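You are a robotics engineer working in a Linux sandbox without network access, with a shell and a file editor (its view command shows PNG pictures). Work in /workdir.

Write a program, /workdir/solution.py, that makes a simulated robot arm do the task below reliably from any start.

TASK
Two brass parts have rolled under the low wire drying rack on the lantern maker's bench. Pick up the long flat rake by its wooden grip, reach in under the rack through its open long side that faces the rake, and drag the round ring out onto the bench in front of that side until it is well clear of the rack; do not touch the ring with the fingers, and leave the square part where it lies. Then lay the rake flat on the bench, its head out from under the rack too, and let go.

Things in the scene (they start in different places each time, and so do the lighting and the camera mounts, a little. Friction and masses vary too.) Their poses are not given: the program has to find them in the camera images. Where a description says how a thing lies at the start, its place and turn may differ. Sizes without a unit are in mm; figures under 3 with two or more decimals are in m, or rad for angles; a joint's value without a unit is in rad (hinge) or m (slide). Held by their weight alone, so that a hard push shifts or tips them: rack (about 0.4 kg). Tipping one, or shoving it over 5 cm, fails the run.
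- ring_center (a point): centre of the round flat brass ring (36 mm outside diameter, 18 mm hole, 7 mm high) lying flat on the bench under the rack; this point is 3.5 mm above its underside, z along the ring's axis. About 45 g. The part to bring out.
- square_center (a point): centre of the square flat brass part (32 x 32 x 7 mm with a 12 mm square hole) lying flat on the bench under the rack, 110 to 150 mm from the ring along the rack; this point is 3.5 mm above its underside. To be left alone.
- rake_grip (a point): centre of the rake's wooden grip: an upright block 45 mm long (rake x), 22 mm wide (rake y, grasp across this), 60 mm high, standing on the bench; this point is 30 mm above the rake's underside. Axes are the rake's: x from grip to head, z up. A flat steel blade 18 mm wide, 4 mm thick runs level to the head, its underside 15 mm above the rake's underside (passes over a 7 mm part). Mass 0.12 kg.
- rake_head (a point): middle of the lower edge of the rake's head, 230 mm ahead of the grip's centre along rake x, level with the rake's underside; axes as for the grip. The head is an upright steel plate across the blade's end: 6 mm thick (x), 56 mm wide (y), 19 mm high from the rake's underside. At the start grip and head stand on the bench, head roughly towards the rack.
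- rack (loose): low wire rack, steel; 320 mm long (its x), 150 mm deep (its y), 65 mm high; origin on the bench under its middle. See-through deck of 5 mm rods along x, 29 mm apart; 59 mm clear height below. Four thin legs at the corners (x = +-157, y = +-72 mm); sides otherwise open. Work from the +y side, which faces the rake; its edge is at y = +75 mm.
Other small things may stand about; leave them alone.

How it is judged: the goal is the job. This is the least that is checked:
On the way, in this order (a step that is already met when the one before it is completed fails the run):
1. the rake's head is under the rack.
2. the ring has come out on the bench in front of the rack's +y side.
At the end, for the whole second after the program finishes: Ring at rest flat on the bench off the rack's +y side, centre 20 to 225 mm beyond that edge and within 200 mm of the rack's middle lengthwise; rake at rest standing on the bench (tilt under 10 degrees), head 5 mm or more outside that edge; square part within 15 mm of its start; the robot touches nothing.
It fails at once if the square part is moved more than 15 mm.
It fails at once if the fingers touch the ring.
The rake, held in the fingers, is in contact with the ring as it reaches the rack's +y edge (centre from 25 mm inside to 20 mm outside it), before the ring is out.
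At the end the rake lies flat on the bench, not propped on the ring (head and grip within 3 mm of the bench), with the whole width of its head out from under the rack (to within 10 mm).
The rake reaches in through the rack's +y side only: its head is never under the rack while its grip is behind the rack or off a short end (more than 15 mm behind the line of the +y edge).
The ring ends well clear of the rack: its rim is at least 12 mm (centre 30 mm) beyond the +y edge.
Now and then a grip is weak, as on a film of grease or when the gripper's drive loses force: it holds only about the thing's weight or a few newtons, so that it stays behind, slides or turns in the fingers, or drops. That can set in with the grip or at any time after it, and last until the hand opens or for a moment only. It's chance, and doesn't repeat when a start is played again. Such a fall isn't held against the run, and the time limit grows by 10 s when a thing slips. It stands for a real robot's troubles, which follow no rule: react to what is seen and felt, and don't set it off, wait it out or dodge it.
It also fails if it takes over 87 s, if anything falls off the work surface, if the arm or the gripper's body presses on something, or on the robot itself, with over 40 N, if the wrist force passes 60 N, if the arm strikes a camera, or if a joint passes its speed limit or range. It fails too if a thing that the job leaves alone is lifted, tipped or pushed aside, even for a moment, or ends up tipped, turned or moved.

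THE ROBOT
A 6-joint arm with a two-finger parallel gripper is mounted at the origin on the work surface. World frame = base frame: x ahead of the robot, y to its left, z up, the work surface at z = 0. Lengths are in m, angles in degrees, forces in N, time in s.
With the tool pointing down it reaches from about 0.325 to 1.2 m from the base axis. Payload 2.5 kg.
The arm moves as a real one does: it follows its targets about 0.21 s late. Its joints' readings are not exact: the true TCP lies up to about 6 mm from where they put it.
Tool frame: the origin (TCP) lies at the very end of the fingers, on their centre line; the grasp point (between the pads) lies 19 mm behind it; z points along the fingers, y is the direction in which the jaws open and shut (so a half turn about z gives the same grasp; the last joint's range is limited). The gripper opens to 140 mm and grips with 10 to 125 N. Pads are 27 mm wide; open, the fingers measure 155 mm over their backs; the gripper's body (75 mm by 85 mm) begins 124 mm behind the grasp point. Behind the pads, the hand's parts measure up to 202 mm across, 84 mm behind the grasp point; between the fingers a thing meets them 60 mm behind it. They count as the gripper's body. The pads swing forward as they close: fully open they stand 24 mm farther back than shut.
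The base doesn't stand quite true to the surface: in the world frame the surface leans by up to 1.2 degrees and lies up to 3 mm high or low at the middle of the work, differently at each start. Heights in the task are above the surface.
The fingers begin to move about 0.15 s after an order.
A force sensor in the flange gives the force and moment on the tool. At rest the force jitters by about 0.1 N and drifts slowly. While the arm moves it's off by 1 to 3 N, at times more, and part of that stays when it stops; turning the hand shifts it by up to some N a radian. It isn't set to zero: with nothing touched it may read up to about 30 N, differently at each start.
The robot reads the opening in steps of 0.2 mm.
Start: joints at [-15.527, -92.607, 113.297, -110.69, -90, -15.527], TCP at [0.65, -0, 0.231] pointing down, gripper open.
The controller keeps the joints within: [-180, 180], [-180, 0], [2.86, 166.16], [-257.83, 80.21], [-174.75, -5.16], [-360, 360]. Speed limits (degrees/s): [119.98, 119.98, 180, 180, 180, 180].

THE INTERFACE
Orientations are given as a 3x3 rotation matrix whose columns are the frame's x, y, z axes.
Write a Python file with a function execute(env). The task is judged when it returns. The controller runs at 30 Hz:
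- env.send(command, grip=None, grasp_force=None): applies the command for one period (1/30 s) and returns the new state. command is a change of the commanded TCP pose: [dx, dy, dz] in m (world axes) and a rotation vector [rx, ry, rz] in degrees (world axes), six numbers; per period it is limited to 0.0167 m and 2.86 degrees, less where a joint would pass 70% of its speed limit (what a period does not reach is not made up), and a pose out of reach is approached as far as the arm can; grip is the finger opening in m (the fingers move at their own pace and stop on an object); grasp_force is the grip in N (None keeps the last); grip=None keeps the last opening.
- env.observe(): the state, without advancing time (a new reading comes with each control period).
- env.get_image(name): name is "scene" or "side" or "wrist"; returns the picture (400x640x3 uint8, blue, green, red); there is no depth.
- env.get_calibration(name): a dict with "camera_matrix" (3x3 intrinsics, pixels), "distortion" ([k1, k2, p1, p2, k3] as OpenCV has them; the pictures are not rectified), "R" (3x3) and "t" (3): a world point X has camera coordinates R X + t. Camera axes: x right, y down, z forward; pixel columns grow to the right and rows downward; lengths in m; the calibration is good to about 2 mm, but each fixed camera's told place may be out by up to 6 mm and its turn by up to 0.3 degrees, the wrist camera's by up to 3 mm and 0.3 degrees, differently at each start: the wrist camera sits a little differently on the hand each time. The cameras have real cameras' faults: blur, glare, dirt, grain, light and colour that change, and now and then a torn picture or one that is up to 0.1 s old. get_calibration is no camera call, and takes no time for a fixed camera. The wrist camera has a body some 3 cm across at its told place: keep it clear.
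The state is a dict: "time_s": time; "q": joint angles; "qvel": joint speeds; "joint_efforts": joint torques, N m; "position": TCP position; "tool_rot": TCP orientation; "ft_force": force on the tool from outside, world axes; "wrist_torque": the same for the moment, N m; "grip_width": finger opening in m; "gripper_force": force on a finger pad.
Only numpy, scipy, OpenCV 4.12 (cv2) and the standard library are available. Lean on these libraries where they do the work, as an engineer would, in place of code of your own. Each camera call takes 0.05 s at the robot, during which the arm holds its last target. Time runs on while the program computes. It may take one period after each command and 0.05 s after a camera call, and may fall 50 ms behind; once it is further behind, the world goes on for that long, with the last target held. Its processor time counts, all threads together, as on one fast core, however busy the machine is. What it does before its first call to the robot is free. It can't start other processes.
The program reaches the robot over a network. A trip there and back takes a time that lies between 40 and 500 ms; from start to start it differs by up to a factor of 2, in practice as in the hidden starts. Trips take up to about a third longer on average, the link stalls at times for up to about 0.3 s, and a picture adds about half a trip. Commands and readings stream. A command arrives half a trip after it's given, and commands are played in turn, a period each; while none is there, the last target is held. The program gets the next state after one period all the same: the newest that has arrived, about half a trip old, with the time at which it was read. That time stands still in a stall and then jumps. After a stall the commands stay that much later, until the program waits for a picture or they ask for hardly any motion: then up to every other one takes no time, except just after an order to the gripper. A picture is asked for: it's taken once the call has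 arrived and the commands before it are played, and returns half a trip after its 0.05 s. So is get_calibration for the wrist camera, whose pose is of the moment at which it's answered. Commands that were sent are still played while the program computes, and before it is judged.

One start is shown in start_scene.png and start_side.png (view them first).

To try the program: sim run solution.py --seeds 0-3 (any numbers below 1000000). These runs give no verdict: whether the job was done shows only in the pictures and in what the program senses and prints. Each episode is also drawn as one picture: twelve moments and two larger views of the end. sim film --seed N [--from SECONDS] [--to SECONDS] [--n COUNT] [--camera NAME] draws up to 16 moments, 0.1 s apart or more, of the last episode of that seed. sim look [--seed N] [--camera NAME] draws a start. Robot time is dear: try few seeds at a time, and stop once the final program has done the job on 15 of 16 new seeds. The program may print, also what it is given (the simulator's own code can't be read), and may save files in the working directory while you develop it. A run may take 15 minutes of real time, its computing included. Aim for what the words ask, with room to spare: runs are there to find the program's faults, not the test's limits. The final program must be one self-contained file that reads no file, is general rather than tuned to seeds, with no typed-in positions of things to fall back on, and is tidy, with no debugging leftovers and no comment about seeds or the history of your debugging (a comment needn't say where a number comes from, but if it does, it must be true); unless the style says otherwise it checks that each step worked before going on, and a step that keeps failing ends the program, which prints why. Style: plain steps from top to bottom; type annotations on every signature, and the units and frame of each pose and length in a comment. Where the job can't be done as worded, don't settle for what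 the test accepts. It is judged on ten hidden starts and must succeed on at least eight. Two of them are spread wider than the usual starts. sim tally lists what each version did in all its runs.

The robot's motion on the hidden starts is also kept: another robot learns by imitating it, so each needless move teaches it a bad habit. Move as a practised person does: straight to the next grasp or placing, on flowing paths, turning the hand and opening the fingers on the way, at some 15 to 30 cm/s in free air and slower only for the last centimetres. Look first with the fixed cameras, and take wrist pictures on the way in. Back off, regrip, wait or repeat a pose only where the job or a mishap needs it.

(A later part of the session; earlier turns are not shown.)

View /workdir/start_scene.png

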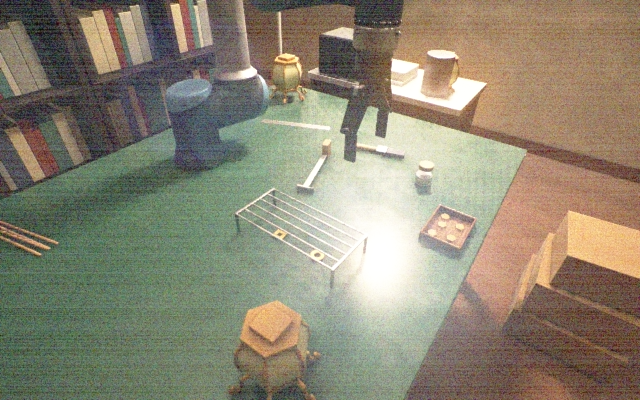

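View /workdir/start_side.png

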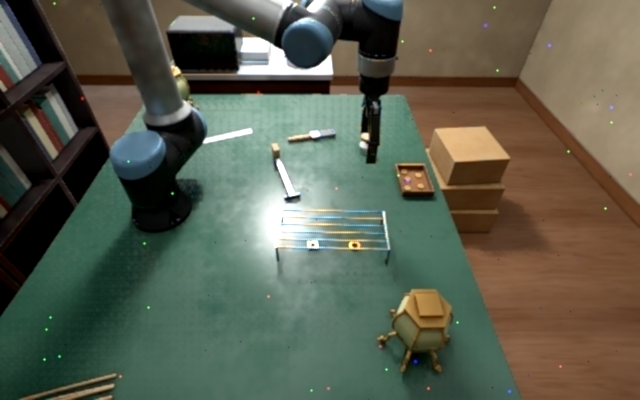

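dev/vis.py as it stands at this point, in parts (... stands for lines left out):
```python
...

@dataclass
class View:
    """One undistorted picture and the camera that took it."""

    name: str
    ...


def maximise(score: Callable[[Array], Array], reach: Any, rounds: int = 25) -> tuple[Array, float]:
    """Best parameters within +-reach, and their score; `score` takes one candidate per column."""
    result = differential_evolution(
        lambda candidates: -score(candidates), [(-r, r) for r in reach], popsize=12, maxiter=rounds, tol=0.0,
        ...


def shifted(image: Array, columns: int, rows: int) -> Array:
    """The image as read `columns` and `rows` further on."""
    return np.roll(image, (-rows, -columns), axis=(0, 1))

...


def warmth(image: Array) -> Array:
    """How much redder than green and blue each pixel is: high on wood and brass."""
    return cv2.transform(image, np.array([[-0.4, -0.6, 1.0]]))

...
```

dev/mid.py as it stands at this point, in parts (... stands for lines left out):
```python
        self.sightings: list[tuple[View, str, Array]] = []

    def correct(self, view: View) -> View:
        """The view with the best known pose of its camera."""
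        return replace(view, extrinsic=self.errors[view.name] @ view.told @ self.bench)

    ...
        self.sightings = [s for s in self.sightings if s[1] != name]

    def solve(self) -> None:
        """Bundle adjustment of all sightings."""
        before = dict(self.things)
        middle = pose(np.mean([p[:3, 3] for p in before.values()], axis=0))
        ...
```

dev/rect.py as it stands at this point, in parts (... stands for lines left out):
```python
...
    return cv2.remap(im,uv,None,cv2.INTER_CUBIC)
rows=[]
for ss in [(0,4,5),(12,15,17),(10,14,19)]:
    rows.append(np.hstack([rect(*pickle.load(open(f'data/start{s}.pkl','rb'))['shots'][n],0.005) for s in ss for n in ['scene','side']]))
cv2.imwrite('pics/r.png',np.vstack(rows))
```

```bash
cd /workdir; cat > solution.py <<'E'
"""Rake the brass ring out from under the wire rack.

Lengths are in m and angles in rad unless a comment says otherwise. A pose is a 4x4 matrix. Frames:
  world  the robot's base frame.
  bench  the world frame leaned and raised so that the work surface is its plane z = 0.
  rack   origin on the bench under the rack's middle, x along the rack, +y towards the rake.
  rake   origin on the rake's underside below the grip's centre, x towards the head, z up.
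  lane   origin on the bench under the ring, x in the direction in which the rake reaches in, z up.
"""
from __future__ import annotations

from dataclasses import dataclass, replace
from itertools import product
from typing import Any, Callable

import cv2
import numpy as np
from numpy.linalg import inv, norm
from scipy.ndimage import convolve1d
from scipy.optimize import differential_evolution, least_squares
from scipy.spatial.transform import Rotation

Array = np.ndarray
Scorer = Callable[[Array], Array]

# The rack, m, rack frame.
RACK_EDGE = 0.075
RACK_TOP = 0.065
ROD_Z = 0.0625
ROD_Y = 0.029 * (np.arange(6) - 2.5)
LEG_X, LEG_Y = 0.157, 0.072

# The rake, m, rake frame; a box is its lowest and its highest corner.
HEAD_X = 0.230
HEAD_HALF_WIDTH = 0.028
GRIP_BOX = np.array([[-0.0225, -0.011, 0.0], [0.0225, 0.011, 0.060]])
BLADE_BOX = np.array([[0.0225, -0.009, 0.015], [0.227, 0.009, 0.019]])
HEAD_BOX = np.array([[0.227, -0.028, 0.0], [0.233, 0.028, 0.019]])
# Pose of the tool in the rake frame when it holds the grip, m: pointing down, camera on the head's side.
HOLD = np.array([[1.0, 0, 0, 0], [0, -1, 0, 0], [0, 0, -1, 0.016], [0, 0, 0, 1]])

# The brass parts, m.
PART_HEIGHT = 0.007
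RING_TO_HEAD = 0.021  # from the ring's centre to the middle of the head when the two touch

# The plan, m.
HOVER = 0.085  # height of the hand above its grasping pose for the wrist picture
CARRY = 0.025  # height of the rake's underside above the bench: over the parts and under the deck
GATE = 0.085  # the head stops this far in front of the rack's edge for a check of the grip
LANDING_GAP = 0.016  # between head and ring where the head comes down
DEEPEST_GRIP = 0.033  # the grip's centre stays this far in front of the rack's edge
RING_GOAL = 0.080  # the ring's centre is dragged this far beyond the rack's edge
OPENING = 0.062  # between the fingers when they are around the grip

PERIOD = 1 / 30  # s
FIRM, LOOSE = 80.0, 12.0  # N: grip for working, and for letting the rake settle on the bench
TRIES = 4
FIXED_CAMERAS = ("scene", "side")


class Failure(Exception):
    """The job cannot go on; the message says why."""


class Slip(Exception):
    """The rake is not held as it should be; the message says how that shows."""


# ---------------------------------------------------------------- Geometry


def pose(xyz: Any = (0.0, 0.0, 0.0), yaw: Any = 0.0, pitch: Any = 0.0) -> Array:
    """Pose(s) from xyz (m), yaw about z, then pitch about the new y (rad, positive is nose down)."""
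    x, y, z, yaw, pitch = np.broadcast_arrays(*xyz, yaw, pitch)
    out = np.zeros(x.shape + (4, 4))
    out[..., :3, :3] = Rotation.from_euler("ZY", np.stack([yaw, pitch], axis=-1)).as_matrix()
    out[..., :, 3] = np.stack([x, y, z, np.ones(x.shape)], axis=-1)
    return out


def rigid(rotation: Array, translation: Array) -> Array:
    """Pose from a 3x3 rotation and a translation (m)."""
    out = np.eye(4)
    out[:3, :3], out[:3, 3] = rotation, translation
    return out


def twist(p: Any) -> Array:
    """Pose from six numbers: a translation (m) and a rotation vector (rad)."""
    return rigid(cv2.Rodrigues(np.array(p[3:], float))[0], p[:3])


def apply(frame: Array, points: Any) -> Array:
    """Points (m) given in `frame`, expressed in that frame's parent."""
    return np.asarray(points) @ frame[:3, :3].T + frame[:3, 3]


def yaw_of(frame: Array) -> float:
    """Heading (rad) of a frame's x axis in its parent."""
    return float(np.arctan2(frame[1, 0], frame[0, 0]))


def head_of(rake: Array) -> Array:
    """Middle of the head's lower edge (m), in the frame in which the rake's pose is given."""
    return apply(rake, (HEAD_X, 0.0, 0.0))


def split(start: Any, end: Any, longest: float) -> list[Array]:
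    """A line (m, any frame) cut into equal segments of at most `longest` m."""
    count = int(np.ceil(norm(np.subtract(end, start)) / longest))
    nodes = np.linspace(start, end, count + 1)
    return [nodes[i:i + 2] for i in range(count)]


def maximise(score: Scorer, reach: Any, rounds: int = 25) -> tuple[Array, float]:
    """Best parameters within +-reach, and their score; `score` takes one candidate per column."""
    def cost(candidates: Array) -> Array:
        return -score(candidates)

    result = differential_evolution(
        cost, [(-r, r) for r in reach], popsize=12, maxiter=rounds, tol=0.0, recombination=0.9,
        x0=np.zeros(len(reach)), polish=False, vectorized=True, updating="deferred", rng=0)
    return result.x, -float(result.fun)


# ---------------------------------------------------------------- Pictures and the survey


@dataclass
class Grid:
    """Cells of a top view: column i, row j lies at low + step * (i, j), m, in the x-y plane of `frame`."""

    frame: Array  # pose in the bench frame, m
    low: Array
    size: tuple[int, int]  # columns, rows
    step: float

    def cells(self, length: float) -> int:
        """Number of cells in a length (m)."""
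        return round(length / self.step)

    def points(self) -> Array:
        """The cells' places (rows x columns x 3, m, bench frame)."""
        i, j = np.meshgrid(np.arange(self.size[0]), np.arange(self.size[1]))
        return apply(self.frame, np.stack([self.low[0] + self.step * i, self.low[1] + self.step * j, 0 * i], -1))


@dataclass
class View:
    """One undistorted picture and the camera that took it."""

    name: str
    image: Array  # float32 blue, green, red
    matrix: Array  # 3x3 intrinsics, pixels
    told: Array  # world frame to camera frame as the robot tells it, m
    extrinsic: Array  # bench frame to camera frame, m

    def project(self, points: Array) -> Array:
        """Pixels of points (m, bench frame)."""
        rays = apply(self.extrinsic, points) @ self.matrix.T
        return rays[..., :2] / rays[..., 2:]

    def pixel_size(self, point: Array) -> float:
        """Width (m) of one pixel at a point (m, bench frame)."""
        return float(apply(self.extrinsic, point)[2] / self.matrix[0, 0])

    def top_view(self, grid: Grid, z: float) -> Array:
        """The picture laid onto the plane z m above the bench."""
        cell = np.array([[grid.step, 0, grid.low[0]], [0, grid.step, grid.low[1]], [0, 0, z], [0, 0, 1]])
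        homography = self.matrix @ (self.extrinsic @ grid.frame @ cell)[:3]
        return cv2.warpPerspective(self.image, homography, grid.size, borderMode=cv2.BORDER_REPLICATE,
                                   flags=cv2.INTER_LINEAR | cv2.WARP_INVERSE_MAP)


def make_view(name: str, picture: Array, calibration: dict[str, Any], told: Array) -> View:
    """Undistort a picture; `told` takes the world frame to the camera frame (m)."""
    matrix, distortion = (np.asarray(calibration[key], float) for key in ("camera_matrix", "distortion"))
    maps = cv2.initUndistortRectifyMap(matrix, distortion, None, matrix, picture.shape[1::-1], cv2.CV_32FC1)
    image = cv2.remap(picture.astype(np.float32), *maps, cv2.INTER_CUBIC, borderMode=cv2.BORDER_REPLICATE)
    return View(name, image, matrix, told, told)


class Survey:
    """Joint estimate of the things' poses, the bench's height and lean, and the cameras' mounting errors."""

    # Points that stand for each thing, m, in the thing's own frame.
    KEY_POINTS = {
        "rack": np.array([[x, y, ROD_Z] for x in (-LEG_X, LEG_X) for y in (-LEG_Y, LEG_Y)]),
        "rake": np.array([[0.0, 0.0, 0.045], [HEAD_X, 0.0, 0.015]]),
        "ring": np.array([[0.0, 0.0, 0.005]]),
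        "square": np.array([[0.0, 0.0, 0.005]]),
    }
    # Expected errors: of each camera (m and rad, camera frame) and of the bench (height in m, lean in rad).
    CAMERA_SPREAD = {"scene": [0.0045] * 3 + [0.003] * 3, "side": [0.0045] * 3 + [0.003] * 3,
                     "wrist": [0.0015] * 3 + [0.003] * 3}
    BENCH_SPREAD = [0.0035, 0.009, 0.009]

    def __init__(self) -> None:
        self.bench = np.eye(4)  # pose of the bench frame in the world frame, m
        self.errors = {name: np.eye(4) for name in self.CAMERA_SPREAD}  # told to true camera frame, m
        self.things: dict[str, Array] = {}  # poses in the bench frame, m
        self.sightings: list[tuple[View, str, Array]] = []  # view, thing, pixels of its key points

    def correct(self, view: View) -> View:
        """The view with the best known pose of its camera."""
        return replace(view, extrinsic=self.errors[view.name] @ view.told @ self.bench)

    def add(self, view: View, name: str, seen: Array) -> None:
        """Note that a thing appears at the pose `seen` (m, bench frame) in this view."""
        self.things.setdefault(name, seen)
        self.sightings.append((view, name, view.project(apply(seen, self.KEY_POINTS[name]))))

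    def solve(self) -> None:
        """Bundle adjustment of all sightings."""
        before = dict(self.things)
        middle = pose(np.mean([p[:3, 3] for p in before.values()], axis=0))  # m, bench frame

        def adjust(p: Array) -> Array:
            cameras, bench, shifts = np.split(p, [18, 21])
            self.bench = middle @ twist([0, 0, *(bench * self.BENCH_SPREAD), 0]) @ inv(middle)
            for (name, spread), error in zip(self.CAMERA_SPREAD.items(), cameras.reshape(3, 6)):
                self.errors[name] = twist(error * spread)
            for name, (x, y, yaw) in zip(before, shifts.reshape(-1, 3)):
                self.things[name] = before[name] @ twist([x, y, 0, 0, 0, yaw])
            misses = [(self.correct(view).project(apply(self.things[name], self.KEY_POINTS[name])) - pixels)
                      / (3.0 if view.name == "wrist" else 0.6) for view, name, pixels in self.sightings]
            return np.concatenate([p, *misses], axis=None)

        adjust(least_squares(adjust, np.zeros(21 + 3 * len(before)), method="lm", ftol=1e-2).x)

    def in_rack(self, point: Array) -> Array:
        """A point (m, bench frame) in the rack frame."""
        return apply(inv(self.things["rack"]), point)


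# ---------------------------------------------------------------- Finding the rack and the rake


def rack_lines() -> Array:
    """The deck's rods and end bars as segments (m, rack frame)."""
    rods = [s for y in ROD_Y for s in split((-LEG_X, y, ROD_Z), (LEG_X, y, ROD_Z), 0.11)]
    bars = [s for x in (-LEG_X, LEG_X) for s in split((x, -LEG_Y, RACK_TOP), (x, LEG_Y, RACK_TOP), 0.05)]
    return np.array(rods + bars)


def rake_edges(eye: Array) -> Array:
    """The rake's edges that face `eye`, as segments (both m, rake frame)."""
    segments = []
    for box in (GRIP_BOX, BLADE_BOX, HEAD_BOX):
        facing = np.array([eye < box[0], eye > box[1]])
        for axis, i, j in product(range(3), range(2), range(2)):
            a, b = (axis + 1) % 3, (axis + 2) % 3
            ends = box.copy()
            ends[:, a], ends[:, b] = box[i, a], box[j, b]
            faces = int(facing[i, a]) + int(facing[j, b])
            if (faces == 1 and axis == 0) if box is BLADE_BOX else faces > 0:
                segments += split(ends[0], ends[1], 0.045)
    return np.array(segments)


def line_contrast(view: View, image: Array, segments: Array, poses: Array, taps: list[tuple[float, float]]) -> Array:
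    """Mean filter response across each segment (m, the thing's frame) for each pose (m, bench frame).

    A tap is an offset across the line (pixels) and its weight. Pixels are complex numbers here.
    """
    cameras = view.matrix @ (view.extrinsic @ poses)[:, :3]
    rays = segments.reshape(-1, 3) @ cameras[:, :, :3].transpose(0, 2, 1) + cameras[:, None, :, 3]
    ends = ((rays[..., 0] + 1j * rays[..., 1]) / rays[..., 2]).astype(np.complex64).reshape(len(poses), -1, 2)
    along = ends[..., 1] - ends[..., 0]
    across = 1j * along / (np.abs(along) + 1e-6)
    stations = ends[..., 0] + np.linspace(0.1, 0.9, 7, dtype=np.float32)[:, None, None] * along
    response = 0.0
    for offset, weight in taps:
        pixels = (stations + offset * across).view(np.float32).reshape(len(stations), -1, 2)
        response += weight * cv2.remap(image, pixels, None, cv2.INTER_LINEAR, borderMode=cv2.BORDER_REPLICATE).mean(0)
    return norm(response.reshape(along.shape + (-1,)), axis=-1)


def rack_scorer(view: View, near: Array) -> Scorer:
    """Function that rates (0 to 1) rack poses close to `near` (m, bench frame) against a picture."""
    gap = 0.0065 / view.pixel_size(near[:3, 3])  # pixels
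    image = cv2.GaussianBlur(cv2.cvtColor(view.image, cv2.COLOR_BGR2GRAY), (0, 0), gap / 3)
    lines = rack_lines()

    def score(poses: Array) -> Array:
        return np.tanh(line_contrast(view, image, lines, poses, [(-gap, -0.5), (0, 1), (gap, -0.5)]) / 40).mean(1)

    return score


def rake_scorer(view: View, near: Array) -> Scorer:
    """Function that rates (0 to 1) rake poses close to `near` (m, bench frame) against a picture."""
    gap = max(0.9, 0.0025 / view.pixel_size(near[:3, 3]))  # pixels
    image = cv2.GaussianBlur(view.image, (0, 0), gap / 1.5)
    edges = rake_edges(inv(view.extrinsic @ near)[:3, 3])
    pixels = view.project(apply(near, edges))
    in_picture = ((pixels > 0) & (pixels < image.shape[1::-1])).all(axis=(1, 2))
    weights = np.sqrt(norm(pixels[:, 1] - pixels[:, 0], axis=1)) * in_picture
    weights /= weights.sum() + 1e-9

    def score(poses: Array) -> Array:
        contrast = line_contrast(view, image, edges, poses, [(-gap, -1), (gap, 1)])
        return (contrast / (contrast + 40)) @ weights

    return score


def fit_flat(scorer: Scorer, near: Array, pivot: float, reach: Any) -> tuple[Array, float]:
    """Best pose flat on the bench (m, bench frame) and its score.

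    The search goes +-reach (x, y in m, yaw in rad) from `near`, turning about a point `pivot` m along its x.
    """
    def poses(p: Array) -> Array:
        return near @ pose((p[0] + pivot * (1 - np.cos(p[2])), p[1] - pivot * np.sin(p[2]), 0.0), p[2])

    def score(p: Array) -> Array:
        return scorer(poses(p))

    best, value = maximise(score, reach)
    return poses(best), value


def fit_rack(view: View, near: Array) -> tuple[Array, float]:
    """The rack's pose in one view, starting from `near` (both m, bench frame), and its score."""
    return fit_flat(rack_scorer(view, near), near, 0.0, (0.018, 0.018, 0.04))


def shifted(image: Array, columns: int, rows: int) -> Array:
    """The image as read `columns` and `rows` further on."""
    return np.roll(image, (-rows, -columns), axis=(0, 1))


def warmth(image: Array) -> Array:
    """How much redder than green and blue each pixel is: high on wood and brass."""
    return cv2.transform(image, np.array([[-0.4, -0.6, 1.0]]))


def rack_response(view: View, grid: Grid) -> Array:
    """How much each cell looks like the middle of a rack that is square to the grid."""
    deck = cv2.cvtColor(view.top_view(grid, ROD_Z), cv2.COLOR_BGR2GRAY)
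    ridge, smooth = np.array([-0.5, 0, 1, 0, -0.5]), np.full(11, 1 / 11)
    rods = cv2.blur(np.tanh(cv2.sepFilter2D(deck, -1, smooth, ridge) / 10), (grid.cells(2 * LEG_X) | 1, 1))
    bars = cv2.blur(np.tanh(cv2.sepFilter2D(deck, -1, ridge, smooth) / 10), (1, grid.cells(2 * LEG_Y) | 1))
    return (sum(shifted(rods, 0, grid.cells(y)) for y in ROD_Y)
            + sum(shifted(bars, grid.cells(x), 0) for x in (-LEG_X, LEG_X)))


def rake_response(view: View, grid: Grid) -> Array:
    """How much each cell looks like the middle of a rake that points along the grid's x."""
    def change(image: Array, x: float, y: float) -> Array:
        """Colour difference (0 to 1) to the cell that lies x, y m further on in the grid."""
        total = cv2.transform(cv2.absdiff(image, shifted(image, cells(x), cells(y))), np.ones((1, 3)))
        return total / (total + 50)

    cells = grid.cells
    level = view.top_view(grid, 0.018)
    strip = cv2.blur(level, (cells(0.03), cells(0.012)))
    blade = cv2.blur(np.minimum(change(strip, 0, 0.018), change(strip, 0, -0.018)), (cells(0.18) | 1, 1))
    tips = cv2.dilate(change(cv2.blur(level, (2, cells(0.014))), -0.018, 0), np.ones((1, 3), np.uint8))
    head = np.minimum(*(shifted(tips, cells(HEAD_X / 2), cells(y)) for y in (-0.02, 0.02)))
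    top = cv2.blur(warmth(view.top_view(grid, 0.05)), (cells(0.04), cells(0.016)))
    wood = np.tanh(np.maximum(top - cv2.blur(top, (cells(0.1),) * 2), 0) / 25)
    return 0.5 * blade + 0.2 * head + 0.3 * shifted(wood, -cells(HEAD_X / 2), 0)


def sweep(views: list[View], respond: Callable[[View, Grid], Array], centre: Any, half: float, yaws: Array,
          step: float) -> Array:
    """Pose with the best response, within `half` m of `centre` and among `yaws` (m, rad, bench frame)."""
    size, margin = int(2 * (half + 0.17) / step), int(0.17 / step)
    slack = np.ones((int(0.012 / step) | 1,) * 2, np.uint8)  # the cameras disagree by about a centimetre
    values, poses = [], []
    for yaw in yaws:
        grid = Grid(pose(centre, yaw), np.full(2, -step * size / 2), (size, size), step)
        total = cv2.blur(sum(cv2.dilate(respond(view, grid), slack) for view in views), (3, 3))
        _, value, _, cell = cv2.minMaxLoc(total[margin:-margin, margin:-margin])
        values.append(value)
        poses.append(grid.frame @ pose((*(grid.low + step * (np.array(cell) + margin)), 0.0)))
    return poses[int(np.argmax(values))]


def agreed(fits: list[tuple[Array, float]], least: float) -> list[Array] | None:
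    """The two views' poses (m, bench frame) if they score well enough and agree, else None."""
    (first, first_score), (second, second_score) = fits
    apart = inv(first) @ second
    good = (first_score + second_score) / 2 > least and norm(apart[:3, 3]) < 0.03 and abs(yaw_of(apart)) < 0.08
    return [first, second] if good else None


def find_rack(views: list[View]) -> list[Array] | None:
    """The rack's pose (m, bench frame) in each fixed view, searched for all over the front of the robot."""
    near = sweep(views, rack_response, (0.6, -0.1, 0.0), 0.38, np.radians(np.arange(-45, 46, 2.5)), 0.0036)
    return agreed([fit_rack(view, near) for view in views], 0.25)


def find_rake(views: list[View], centre: Array, half: float, yaws: Array) -> list[Array] | None:
    """The rake's pose in each fixed view, its middle within `half` m of `centre` (m, rad, bench frame)."""
    near = sweep(views, rake_response, centre, half, yaws, 0.0045) @ pose((-HEAD_X / 2, 0.0, 0.0))
    return agreed([fit_flat(rake_scorer(v, near), near, HEAD_X / 2, (0.022, 0.014, 0.08)) for v in views], 0.38)


def sag_evidence(view: View, held: Array) -> float:
    """How much better a sagging rake fits the picture than one at the pose `held` (m, bench frame)."""
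    scorer = rake_scorer(view, held)

    def poses(x: Any, y: Any, grip_drop: Any, head_drop: Any) -> Array:
        """The rake shifted by x, y, with its grip and its head lower (m, rake frame)."""
        return held @ pose((x, y, -grip_drop), 0.0, (head_drop - grip_drop) / HEAD_X)

    def level(p: Array) -> Array:
        return scorer(poses(*p))

    def sagging(p: Array) -> Array:
        return scorer(poses(p[0], p[1], 0.012 + p[2], 0.023 + p[3]))

    return maximise(sagging, (0.004, 0.005, 0.015, 0.006))[1] - maximise(level, (0.004, 0.005, 0.004, 0.006))[1]


def find_clutter(views: list[View], rack: Array, rake: Array) -> Array:
    """Points (m, bench frame) in front of the rack where other things stand; poses in m, bench frame."""
    grid = Grid(rack, np.array([-0.45, 0.14]), (181, 90), 0.005)
    marks = []
    for view in views:
        top = np.clip(cv2.GaussianBlur(view.top_view(grid, 0.01), (0, 0), 0.8), 0, 255).astype(np.uint8)
        bench = cv2.medianBlur(top, 41).astype(float)
        marks.append(cv2.dilate(norm(top - bench, axis=-1) / (norm(bench, axis=-1) + 100), np.ones((3, 3), np.uint8)))
    points = grid.points()[np.min(marks, axis=0) > 0.17]
    x, y, _ = apply(inv(rake), points).T  # m, rake frame
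    return points[(x < -0.13) | (x > HEAD_X + 0.05) | (np.abs(y) > 0.075)]


# ---------------------------------------------------------------- Finding the brass parts


def brass_response(view: View, grid: Grid) -> Array:
    """How much warmer a ring of a part's size around each cell is than the bench about it."""
    warm = warmth(view.top_view(grid, PART_HEIGHT - 0.002))
    radius = np.hypot(*np.mgrid[-0.036:0.0361:grid.step, -0.036:0.0361:grid.step])  # m
    body, around = (radius > 0.006) & (radius < 0.018), (radius > 0.024) & (radius < 0.036)
    return np.maximum(cv2.filter2D(warm, -1, body / body.sum() - around / around.sum()), 0)


class Patch:
    """The pixels around a brass part under the rack, to be compared with drawings of both shapes."""

    def __init__(self, view: View, rack: Array, centre: Array) -> None:
        """`rack` is a pose in the bench frame and `centre` is x, y in the rack frame (m)."""
        self.centre = centre
        point = apply(rack, (*centre, PART_HEIGHT))  # m, bench frame
        stride = max(1.0, 0.0024 / view.pixel_size(point))  # pixels
        half = round(0.03 / view.pixel_size(point) / stride)
        coarse, fine = np.arange(-half, half + 1.0), np.arange(-half - 0.75, half + 1, 0.5)
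        blur = np.exp(-0.5 * ((coarse[:, None] - fine) / 0.6) ** 2)
        self.blur = (blur / blur.sum(axis=1, keepdims=True)).astype(np.float32)

        # Where the rays of a finer pixel grid meet a level plane, as x + iy (m, rack frame).
        middle = np.round(view.project(point))
        u, v = np.meshgrid(middle[0] + stride * fine, middle[1] + stride * fine)
        camera = inv(view.extrinsic @ rack)
        rays = np.stack([u, v, np.ones_like(u)], axis=-1) @ (camera[:3, :3] @ inv(view.matrix)).T
        top, foot, deck = (camera[0, 3] + 1j * camera[1, 3] + (rays[..., 0] + 1j * rays[..., 1])
                           * (z - camera[2, 3]) / rays[..., 2] for z in (PART_HEIGHT, 0.0, ROD_Z))
        self.top, self.foot = ((hits - complex(*centre)).astype(np.complex64) for hits in (top, foot))

        # The background: a shaded bench, and rods whose colour may change along their length.
        off_rod = np.abs(deck.imag[..., None] - ROD_Y).min(axis=-1) / np.hypot(1, rays[..., 1] / rays[..., 2])
        rods = np.clip(0.5 + (0.0025 - off_rod) / 0.0015, 0, 1) * (np.abs(deck.real) < LEG_X)
        self.between_rods = (1 - rods).astype(np.float32)
        rods = self.blur @ rods @ self.blur.T
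        x, y = np.meshgrid(coarse, coarse)
        terms = [np.ones_like(x), x, y, rods, rods * x, rods * x * x, *np.gradient(rods), cv2.Laplacian(rods, -1)]
        self.background = np.linalg.qr(np.stack(terms, axis=-1).reshape(x.size, -1))[0].astype(np.float32)

        image = cv2.GaussianBlur(view.image, (0, 0), stride / 2) if stride > 1 else view.image
        pixels = (middle + stride * np.stack([x, y], axis=-1)).astype(np.float32)
        colours = cv2.remap(image, pixels, None, cv2.INTER_LINEAR, borderMode=cv2.BORDER_REPLICATE)
        self.colours = self.foreground(colours.reshape(-1, 3).T)

    def foreground(self, rows: Array) -> Array:
        """What the background leaves unexplained of each row of pixels."""
        return rows - rows @ self.background @ self.background.T

    def fit(self, shape: str) -> tuple[Array, float]:
        """Centre (x, y in m, rack frame) of the best "ring" or "square", and the share it leaves unexplained."""
        def cover(hits: Array, p: Array) -> Array:
            """Drawings of the part shifted by p[0], p[1] (m, rack frame) and turned by p[2] (rad)."""
            local = hits - (p[0] + 1j * p[1]).astype(np.complex64)[:, None, None]
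            if shape == "ring":
                depth = 0.0045 - np.abs(np.abs(local) - 0.0135)
            else:
                local *= np.exp(-1j * p[2]).astype(np.complex64)[:, None, None]
                depth = 0.005 - np.abs(np.maximum(np.abs(local.real), np.abs(local.imag)) - 0.011)
            return np.clip(0.5 + depth / 0.0015, 0, 1)

        def explained(p: Array) -> Array:
            """Share of the foreground that the part's top and sides explain, each in its best colour."""
            top = cover(self.top, p)
            layers = np.stack([top, np.maximum(cover(self.foot, p) - top, 0)], axis=1) * self.between_rods
            layers = self.foreground((self.blur @ layers @ self.blur.T).reshape(len(top), 2, -1))
            overlap = layers @ self.colours.T
            paint = np.linalg.solve(layers @ layers.transpose(0, 2, 1) + 1e-3 * np.eye(2), overlap)
            return (paint * overlap).sum(axis=(1, 2)) / ((self.colours ** 2).sum() + 1e-6)

        best, value = maximise(explained, (0.007, 0.007) if shape == "ring" else (0.007, 0.007, np.pi / 4), 10)
        return self.centre + best[:2], 1 - value


def find_parts(views: list[View], racks: list[Array]) -> list[dict[str, Array]] | None:
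    """Poses of ring and square in each view, given the rack's (m, bench frame); None if they are in doubt."""
    grids = [Grid(rack, np.array([-0.15, -0.076]), (151, 77), 0.002) for rack in racks]
    brass = sum(np.sqrt(brass_response(view, grid) + 4) - 2 for view, grid in zip(views, grids))
    x = grids[0].low[0] + grids[0].step * np.arange(brass.shape[1])  # m, rack frame
    apart = x[None, :] - x[:, None]
    pairs = np.outer(brass.max(axis=0), brass.max(axis=0)) * ((apart > 0.10) & (apart < 0.16))
    centres = [grids[0].low + grids[0].step * np.array([column, brass[:, column].argmax()])
               for column in np.unravel_index(pairs.argmax(), pairs.shape)]  # m, rack frame

    shapes = ("ring", "square")
    patches = [[Patch(view, rack, centre) for centre in centres] for view, rack in zip(views, racks)]
    fits = [[[patch.fit(shape) for shape in shapes] for patch in pair] for pair in patches]
    misfit = np.array([[[fit[1] for fit in part] for part in pair] for pair in fits])  # view, part, shape
    first_is_ring = np.log(misfit[:, 0, 1] / misfit[:, 0, 0] * misfit[:, 1, 0] / misfit[:, 1, 1]).sum()
    if abs(first_is_ring) < 0.4 or misfit.min(axis=(0, 2)).max() > 0.6:
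        return None
    parts = (0, 1) if first_is_ring > 0 else (1, 0)
    return [{shape: rack @ pose((*pair[parts[i]][i][0], 0.0)) for i, shape in enumerate(shapes)}
            for pair, rack in zip(fits, racks)]


def find_moved_ring(view: View, lane: Array, things: dict[str, Array]) -> Array | None:
    """The ring's pose if it alone stands out along the lane, else None (all poses m, bench frame)."""
    grid = Grid(lane, np.array([-0.14, -0.09]), (200, 91), 0.002)
    points = grid.points()
    pixels = view.project(points)
    x, y, _ = np.moveaxis(apply(inv(things["rake"]), points), -1, 0)  # m, rake frame
    allowed = (((pixels > 8) & (pixels < np.subtract(view.image.shape[1::-1], 8))).all(axis=-1)
               & (np.abs(y) < 0.06) & (x > 0.09) & (norm(points - things["square"][:3, 3], axis=-1) > 0.045))
    brass = brass_response(view, grid) * allowed
    peak = points[np.unravel_index(brass.argmax(), brass.shape)]
    rival = brass[norm(points - peak, axis=-1) > 0.035].max()
    return pose(peak) if brass.max() > max(6.0, 1.8 * rival) else None


# ---------------------------------------------------------------- The robot


class Robot:
    """The arm, steered by the pose (m, bench frame) that the rake has, or would have, in its fingers."""

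    SMOOTHING = np.hanning(15) / np.hanning(15).sum()  # rounds a path's start, corners and end
    TURN_RATE = 1.25  # rad/s

    def __init__(self, env: Any) -> None:
        self.env = env
        self.survey = Survey()
        self.calibration = {name: env.get_calibration(name) for name in (*FIXED_CAMERAS, "wrist")}
        self.state = env.observe()
        self.history: list[dict[str, Any]] = []
        self.target = tool_pose(self.state)  # commanded pose of the tool, m, world frame
        self.hand_eye = self.told("wrist") @ self.target  # tool frame to wrist camera frame, m
        self.opening = float(self.state["grip_width"])  # commanded, m
        self.force = FIRM  # commanded, N
        self.holding = False

    def told(self, name: str) -> Array:
        """World frame to camera frame (m), as calibrated at the start."""
        return rigid(self.calibration[name]["R"], self.calibration[name]["t"])

    def look(self, name: str) -> View:
        """Take a picture; for the wrist camera the arm must be at rest."""
        picture = self.env.get_image(name)
        self.state = self.env.observe()
        told = self.hand_eye @ inv(tool_pose(self.state)) if name == "wrist" else self.told(name)
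        return self.survey.correct(make_view(name, picture, self.calibration[name], told))

    def rake_pose(self, tool: Array | None = None) -> Array:
        """The rake's pose (m, bench frame) for a tool pose (m, world frame), by default the commanded one."""
        return inv(self.survey.bench) @ (self.target if tool is None else tool) @ inv(HOLD)

    def grips_firmly(self) -> bool:
        """Whether the pads press hard on something as wide as the rake's grip."""
        return 0.016 < self.state["grip_width"] < 0.026 and self.state["gripper_force"] > 0.7 * FIRM

    def step(self, rake: Array) -> None:
        """Command a pose (m, bench frame) for one period, and watch the grip."""
        target = self.survey.bench @ rake @ HOLD
        turn = Rotation.from_matrix(target[:3, :3] @ self.target[:3, :3].T).as_rotvec(degrees=True)
        self.state = self.env.send(np.r_[target[:3, 3] - self.target[:3, 3], turn], self.opening, self.force)
        self.target = rigid(Rotation.from_matrix(target[:3, :3]).as_matrix(), target[:3, 3])
        self.history.append(self.state)
        if self.holding and not self.grips_firmly():
            raise Slip(f"the pads press with {self.state['gripper_force']:.0f} N "
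                       f"at {1000 * self.state['grip_width']:.0f} mm")

    def wait(self, seconds: float = 0.25, until: Callable[[], bool] | None = None) -> None:
        """Hold still; the default is long enough for the arm to catch up with its target."""
        for _ in range(round(seconds / PERIOD)):
            self.step(self.rake_pose())
            if until is not None and until():
                return

    def path(self, legs: list[tuple[Array, float]], pivot: float = 0.0) -> list[Array]:
        """One pose per period, flowing through the legs' poses (m, bench frame) at the legs' speeds (m/s).

        The point `pivot` m along the rake's x goes straight between them.
        """
        poses = np.array([self.rake_pose(), *(leg[0] for leg in legs)])
        angles = np.unwrap(Rotation.from_matrix(poses[:, :3, :3]).as_euler("ZYX"), axis=0)
        nodes = np.c_[poses[:, :3, 3] + pivot * poses[:, :3, 0], angles]
        steps = np.diff(nodes, axis=0)
        lengths = np.maximum(norm(steps[:, :3], axis=1), norm(np.diff(poses[:, :3, 3], axis=0), axis=1))
        durations = np.maximum(lengths / [leg[1] for leg in legs], norm(steps[:, 3:], axis=1) / self.TURN_RATE)
        times = np.r_[0.0, np.cumsum(durations + 1e-6)]
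        lead = PERIOD * (len(self.SMOOTHING) // 2 - 1)
        ticks = np.arange(PERIOD - lead, times[-1] + lead + PERIOD, PERIOD)
        samples = np.stack([np.interp(ticks, times, column) for column in nodes.T], axis=1)
        samples = convolve1d(samples, self.SMOOTHING, axis=0, mode="nearest")
        rotations = Rotation.from_euler("ZYX", samples[:, 3:]).as_matrix()
        return [rigid(rotation, sample[:3] - pivot * rotation[:, 0]) for rotation, sample in zip(rotations, samples)]

    def move(self, legs: list[tuple[Array, float]], pivot: float = 0.0) -> None:
        """Follow `path`."""
        for rake in self.path(legs, pivot):
            self.step(rake)

    def rising(self) -> list[tuple[Array, float]]:
        """The leg, if one is needed, that takes the open fingers up clear of the grip (m, m/s, bench frame)."""
        height = self.rake_pose()[2, 3]
        return [(pose((0.0, 0.0, HOVER - height)) @ self.rake_pose(), 0.18)] if height < HOVER - 0.01 else []

    def look_down_at(self, point: Array, yaw: float) -> View:
        """Bring the wrist camera over a point (m, bench frame), heading `yaw` (rad), and take a picture."""
        self.move([*self.rising(), (pose(point, yaw) @ pose((-0.04, 0.0, 0.17)), 0.25)])
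        self.wait()
        return self.look("wrist")


def tool_pose(state: dict[str, Any]) -> Array:
    """The tool's measured pose (m, world frame)."""
    return rigid(state["tool_rot"], state["position"])


def in_lane(lane: Array, x: float, head_z: float = CARRY, grip_z: float = CARRY) -> Array:
    """Rake pose (m, bench frame) with the head at x (m, lane frame) and head and grip at these heights (m)."""
    return lane @ pose((x, 0.0, head_z), 0.0, np.arcsin((grip_z - head_z) / HEAD_X)) @ pose((-HEAD_X, 0.0, 0.0))


def lane_x(lane: Array, rack: Array, beyond: float) -> float:
    """Where (x in m, lane frame) the lane is `beyond` m in front of the rack's edge; poses m, bench frame."""
    local = inv(rack) @ lane
    return float((RACK_EDGE + beyond - local[1, 3]) / local[1, 0])


# ---------------------------------------------------------------- The steps


def survey_bench(robot: Robot) -> Array:
    """Find rack, rake, ring and square. Returns points (m, bench frame) where other things stand."""
    survey = robot.survey
    for _ in range(TRIES):
        views = [robot.look(name) for name in FIXED_CAMERAS]
        racks = find_rack(views)
        rakes = racks and find_rake(views, apply(racks[0], (0.0, 0.42, 0.0)), 0.3,
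                                    yaw_of(racks[0]) + np.radians(np.arange(-160, -19, 4)))
        if rakes:
            break
    else:
        raise Failure(f"the fixed cameras do not show the {'rake' if racks else 'rack'}")
    for view, rack, rake in zip(views, racks, rakes):
        survey.add(view, "rack", rack)
        survey.add(view, "rake", rake)
    clutter = find_clutter(views, racks[0], rakes[0])

    parts = find_parts(views, racks)
    for attempt in range(TRIES):
        if parts:
            break
        # Another place for each try moves the glare and the rods off the parts.
        survey.solve()
        rack = survey.things["rack"]
        views = [robot.look_down_at(apply(rack, (0.0, 0.015 * attempt, 0.0)), yaw_of(rack) - np.pi / 2)]
        parts = find_parts(views, [fit_rack(views[0], rack)[0]])
    if not parts:
        raise Failure("the ring cannot be told from the square part")
    for view, seen in zip(views, parts):
        for name, place in seen.items():
            survey.add(view, name, place)
    survey.solve()
    return clutter


def grasp_rake(robot: Robot, first_time: bool) -> None:
    """Go to the grip, correct the aim with a wrist picture on the way in, and close the fingers."""
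    survey = robot.survey
    rake = survey.things["rake"]
    offset = inv(rake) @ robot.rake_pose()  # m, rake frame
    straddling = (np.abs(offset[:3, 3]) < (0.02, 0.012, 0.03)).all() and abs(yaw_of(offset)) < 0.2
    robot.opening, robot.force = OPENING, FIRM
    if not straddling:
        robot.move([*robot.rising(), (rake @ pose((0.0, 0.0, HOVER)), 0.27)])
        robot.wait()

    for _ in range(TRIES):
        view = robot.look("wrist")
        seen, score = fit_flat(rake_scorer(view, rake), rake, 0.03, (0.022, 0.02, 0.06))
        if score > 0.4:
            break
    else:
        raise Failure("the wrist camera does not show the rake where the fixed cameras do")
    if first_time:
        survey.add(view, "rake", seen)
        survey.solve()
    else:
        survey.things["rake"] = seen

    rake = survey.things["rake"]
    above = [] if straddling else [(rake @ pose((0.0, 0.0, 0.05)), 0.16)]
    robot.move([*above, (rake, 0.11)])
    robot.opening = 0.0
    robot.wait(1.5, until=robot.grips_firmly)
    if not robot.grips_firmly():
        raise Slip("the fingers did not get a firm hold")
    robot.holding = True


def choose_lane(survey: Survey, clutter: Array) -> Array:
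    """The lane's pose (m, bench frame): aimed from the rake, within reach, and clear of legs and clutter."""
    rack, ring = survey.things["rack"], survey.things["ring"][:3, 3]
    ahead = survey.in_rack(ring) - survey.in_rack(survey.things["rake"][:3, 3])  # m, rack frame
    preferred = np.clip(np.arctan2(ahead[0], -ahead[1]), -0.2, 0.2)  # rad from square to the edge
    legs = apply(rack, [(x, LEG_Y, 0.0) for x in (-LEG_X, LEG_X)])  # m, bench frame
    lanes, costs = [], []
    for slant in np.radians(np.arange(-24, 25)):
        lane = pose(ring, yaw_of(rack) - np.pi / 2 + slant)
        rear = lane_x(lane, rack, RING_GOAL) - HEAD_X  # m, lane frame
        x, y, _ = apply(inv(lane), clutter).T
        deepest = RING_TO_HEAD + LANDING_GAP - HEAD_X  # the grip's x, m, lane frame
        shortfalls = [  # m
            0.075 - np.hypot(np.maximum(rear - x, 0), y).min(initial=1.0),
            HEAD_HALF_WIDTH + 0.03 - np.abs(apply(inv(lane), legs)[:, 1]).min(),
            deepest - lane_x(lane, rack, DEEPEST_GRIP),
            0.36 - norm(apply(lane, np.linspace((rear, 0, 0), (deepest, 0, 0), 8)), axis=1).min(),
        ]
        lanes.append(lane)
        costs.append(abs(slant - preferred) + np.maximum(shortfalls, 0) @ [15, 60, 60, 30])
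    return lanes[int(np.argmin(costs))]


def lifting(robot: Robot) -> tuple[Array, float]:
    """The leg that takes the rake straight up to carrying height (m, m/s, bench frame)."""
    return pose((0.0, 0.0, CARRY - robot.rake_pose()[2, 3])) @ robot.rake_pose(), 0.1


def carry_to_rack(robot: Robot, lane: Array) -> None:
    """Line the rake up in front of the rack and make sure that its head is high enough to pass over the ring."""
    rack = robot.survey.things["rack"]
    robot.move([lifting(robot), (in_lane(lane, lane_x(lane, rack, GATE)), 0.22)], HEAD_X)
    robot.wait()
    sag = sag_evidence(robot.look("side"), robot.rake_pose())
    if sag > -0.02:
        sag += sag_evidence(robot.look("scene"), robot.rake_pose())
    if sag > 0:
        raise Slip("the head hangs low")


def head_contact(robot: Robot, lane: Array, landing: float, since: int) -> float | None:
    """Height (m above the bench) at which the head was felt to touch down at `landing` (x in m, lane frame)."""
    lowest = np.inf
    for state in robot.history[since:]:
        x, _, z = head_of(inv(lane) @ robot.rake_pose(tool_pose(state)))
        moment = state["wrist_torque"] @ state["tool_rot"][:, 1]  # N m; a push from below on the head raises it
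        if abs(x - landing) < 0.003:
            lowest = min(lowest, moment)
            if moment > lowest + 0.2:
                return float(z)
    return None


def reach_behind_ring(robot: Robot, lane: Array) -> None:
    """Pass the head over the ring and dip it behind the ring until it is felt to touch the bench."""
    rack = robot.survey.things["rack"]
    landing = min(RING_TO_HEAD + LANDING_GAP, lane_x(lane, rack, DEEPEST_GRIP) + HEAD_X)  # m, lane frame
    if landing < RING_TO_HEAD + 0.002:
        raise Failure("the ring lies deeper under the rack than the rake reaches")
    legs = [lifting(robot), (in_lane(lane, landing), 0.17),
            (in_lane(lane, landing, 0.004), 0.045), (in_lane(lane, landing, -0.014), 0.011)]
    path = robot.path(legs, HEAD_X)
    since = len(robot.history)
    for rake in path:
        robot.step(rake)
        if head_of(rake)[2] > 0.003:
            continue
        height = head_contact(robot, lane, landing, since)
        if height is not None and height > 0.012:
            raise Slip("the head touched down too early")
        if height is not None:
            return
    raise Slip("the head was not felt to touch the bench")


def drag_ring_out(robot: Robot, lane: Array) -> None:
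    """Draw the head along the bench, gently up to the ring and then out with it."""
    height = head_of(robot.rake_pose())[2] + 0.001  # m above the bench; this keeps a light touch
    goal = min(lane_x(lane, robot.survey.things["rack"], RING_GOAL), -0.01)  # the ring's x, m, lane frame
    robot.move([(in_lane(lane, RING_TO_HEAD - 0.004, height), 0.07),
                (in_lane(lane, goal + RING_TO_HEAD, height), 0.14)], HEAD_X)


def lay_rake_down(robot: Robot) -> None:
    """Ease the grip so that the rake can settle flat, lower it where it is, and let go."""
    robot.holding, robot.force = False, LOOSE
    if robot.state["grip_width"] > 0.01:
        rake = robot.rake_pose()
        robot.move([(in_lane(pose((*head_of(rake)[:2], 0.0), yaw_of(rake)), 0.0, 0.0, 0.0005), 0.07)], HEAD_X)
    robot.opening = OPENING

    def is_open() -> bool:
        return robot.state["grip_width"] > 0.035

    robot.wait(2.0, until=is_open)
    if not is_open():
        raise Failure("the fingers do not open")


def look_again(robot: Robot, lane: Array | None) -> None:
    """Find the rake anew, and the ring too if the rake went along `lane` (m, bench frame)."""
    things = robot.survey.things
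    ends = np.array([things["rake"], robot.rake_pose()])  # the rake lies about the way between these two
    middles = ends[:, :3, 3] + HEAD_X / 2 * ends[:, :3, 0]
    centre, half = (*middles.mean(axis=0)[:2], 0.0), norm(middles[0] - middles[1]) / 2 + 0.12
    yaws = [yaw_of(end) for end in ends]
    for _ in range(TRIES):
        views = [robot.look(name) for name in FIXED_CAMERAS]
        rakes = find_rake(views, centre, half, np.arange(min(yaws) - 0.4, max(yaws) + 0.4, 0.06))
        if rakes:
            break
    else:
        raise Failure("the rake is not seen standing on the bench")
    things["rake"] = rakes[0] @ pose((inv(rakes[0]) @ rakes[1])[:3, 3] / 2, yaw_of(inv(rakes[0]) @ rakes[1]) / 2)
    if lane is None:
        return

    ring = find_moved_ring(views[0], lane, things)
    for point in (head_of(things["rake"]), lane[:3, 3], apply(lane, (0.07, 0.0, 0.0))):  # m, bench frame
        if ring is None:
            ring = find_moved_ring(robot.look_down_at(point, yaw_of(lane)), lane, things)
    if ring is None:
        raise Failure("the ring is not seen anywhere along the rake's way")
    things["ring"] = ring


def job_done(survey: Survey) -> bool:
    """Whether ring and head are both well out from under the rack, and the head is not on the ring."""
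    rake, ring = survey.things["rake"], survey.things["ring"][:3, 3]
    corners = survey.in_rack(apply(rake, [(HEAD_X, y, 0.0) for y in (-HEAD_HALF_WIDTH, HEAD_HALF_WIDTH)]))
    x, y, _ = apply(inv(rake), ring)  # m, rake frame
    on_ring = abs(x - HEAD_X) < 0.006 and abs(y) < HEAD_HALF_WIDTH + 0.015
    return survey.in_rack(ring)[1] > RACK_EDGE + 0.055 and corners[:, 1].min() > RACK_EDGE + 0.02 and not on_ring


def rake_ring_out(robot: Robot) -> None:
    """The whole job. After a slip the rake is laid down and taken up again where it lies."""
    survey = robot.survey
    clutter = survey_bench(robot)
    for attempt in range(TRIES):
        entered = None  # the lane (m, bench frame), once the rake has started along it
        try:
            grasp_rake(robot, first_time=attempt == 0)
            lane = choose_lane(survey, clutter)
            if attempt == 0 or survey.in_rack(head_of(survey.things["rake"]))[1] > RACK_EDGE + 0.04:
                carry_to_rack(robot, lane)
            entered = lane
            reach_behind_ring(robot, lane)
            drag_ring_out(robot, lane)
            lay_rake_down(robot)
            robot.move(robot.rising())
        except Slip as slip:
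            print(f"Slip at {robot.state['time_s']:.1f} s: {slip}.")
            lay_rake_down(robot)
        look_again(robot, entered)
        if job_done(survey):
            if robot.rising():
                robot.move(robot.rising())
            return
    raise Failure(f"the ring is not out after {TRIES} tries")


def execute(env: Any) -> None:
    """Do the job and print how it ended."""
    cv2.setNumThreads(1)
    robot = Robot(env)
    try:
        rake_ring_out(robot)
    except Failure as failure:
        print(f"Stopped: {failure}.")
        return
    beyond = robot.survey.in_rack(robot.survey.things["ring"][:3, 3])[1] - RACK_EDGE  # m
    print(f"Done: the ring lies {1000 * beyond:.0f} mm in front of the rack.")
E
cat > dev/t4.py <<'E'
import sys,time,pickle; sys.path.insert(0,'.')
import solution as S; from solution import *
cv2.setNumThreads(1)
np.set_printoptions(precision=2,suppress=True,linewidth=200)
truth=[1,1,1,1,1,0,0,1,0,0,1,0,1,1,0,0,1,0,0,0]
class Env:
    def __init__(s,d): s.d=d
    def observe(s): return s.d['state']
    def get_image(s,n): return s.d['shots'][n][0]
    def get_calibration(s,n): return s.d['shots'][n][1]
tiles=[]
for s in range(20):
    r=Robot(Env(pickle.load(open(f'data/start{s}.pkl','rb'))))
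    t=time.process_time(); cl=survey_bench(r); t=time.process_time()-t; sv=r.survey
    lane=choose_lane(sv,cl); ring=sv.in_rack(sv.things['ring'][:3,3])
    w=r.look('wrist'); R,sc=fit_rack(w,sv.things['rack']); wp=find_parts([w],[R])
    print(s,(ring[0]>0)==truth[s],'t %.2f'%t,'lean',np.degrees(sv.bench[2,:2]),'slant %.0f'%np.degrees(yaw_of(inv(sv.things['rack'])@lane)+np.pi/2),'wrist',round(sc,2),wp and (wp[0]['ring'][:2,3]-lane[:2,3])*1000)
    g=Grid(np.eye(4),np.array([.15,-.4]),(200,230),.004); im=np.clip(r.look('side').top_view(g,.005),0,255).astype(np.uint8)
    for p in cl: cv2.circle(im,tuple(((p[:2]-g.low)/g.step).astype(int).tolist()),0,(255,0,255))
    a,b=[tuple(((apply(lane,(x,0,0))[:2]-g.low)/g.step).astype(int).tolist()) for x in (0,lane_x(lane,sv.things['rack'],RING_GOAL)-HEAD_X)]
    cv2.line(im,a,b,(0,0,255)); tiles.append(im[::-1])
cv2.imwrite('pics/r.png',cv2.resize(np.vstack([np.hstack(tiles[i:i+5]) for i in range(0,20,5)]),None,fx=1.7,fy=1.7))
E
OMP_NUM_THREADS=1 python3 dev/t4.py
```

View /workdir/pics/r.png

```text
0 True t 0.57 lean [0.07 0.  ] slant 11 wrist 0.49 None
1 True t 0.55 lean [-0.02  0.02] slant 7 wrist 0.62 None
2 True t 0.57 lean [ 0.29 -0.24] slant 11 wrist 0.01 None
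3 True t 0.48 lean [0.08 0.01] slant 4 wrist 0.27 None
4 True t 0.49 lean [-0.01 -0.06] slant 11 wrist 0.51 [3.32 3.54]
5 True t 0.50 lean [-0.09  0.16] slant -9 wrist 0.28 None
6 True t 0.48 lean [-0.08  0.12] slant -11 wrist 0.51 [-6.92 -2.6 ]
7 True t 0.51 lean [0.06 0.19] slant 11 wrist 0.04 None
8 True t 0.51 lean [ 0.01 -0.06] slant 2 wrist 0.25 None
9 True t 0.48 lean [ 0.   -0.21] slant -11 wrist 0.72 [ 3.15 -1.84]
10 True t 0.49 lean [-0.1   0.15] slant 11 wrist 0.34 None
11 True t 0.53 lean [ 0.03 -0.15] slant 11 wrist 0.18 None
12 True t 0.51 lean [-0.06  0.03] slant 11 wrist 0.67 [-2.23  0.71]
13 True t 0.51 lean [-0.12  0.08] slant 11 wrist 0.71 [-1.88  2.11]
14 True t 0.49 lean [ 0.11 -0.07] slant -11 wrist 0.36 None
15 True t 0.49 lean [-0.13  0.24] slant 2 wrist 0.38 None
16 True t 0.42 lean [ 0.06 -0.12] slant 6 wrist 0.28 None
17 True t 0.45 lean [-0.08  0.16] slant -3 wrist 0.39 None
18 True t 0.43 lean [-0.09  0.27] slant 1 wrist 0.29 None
19 True t 0.41 lean [0.06 0.06] slant 2 wrist 0.54 None
```

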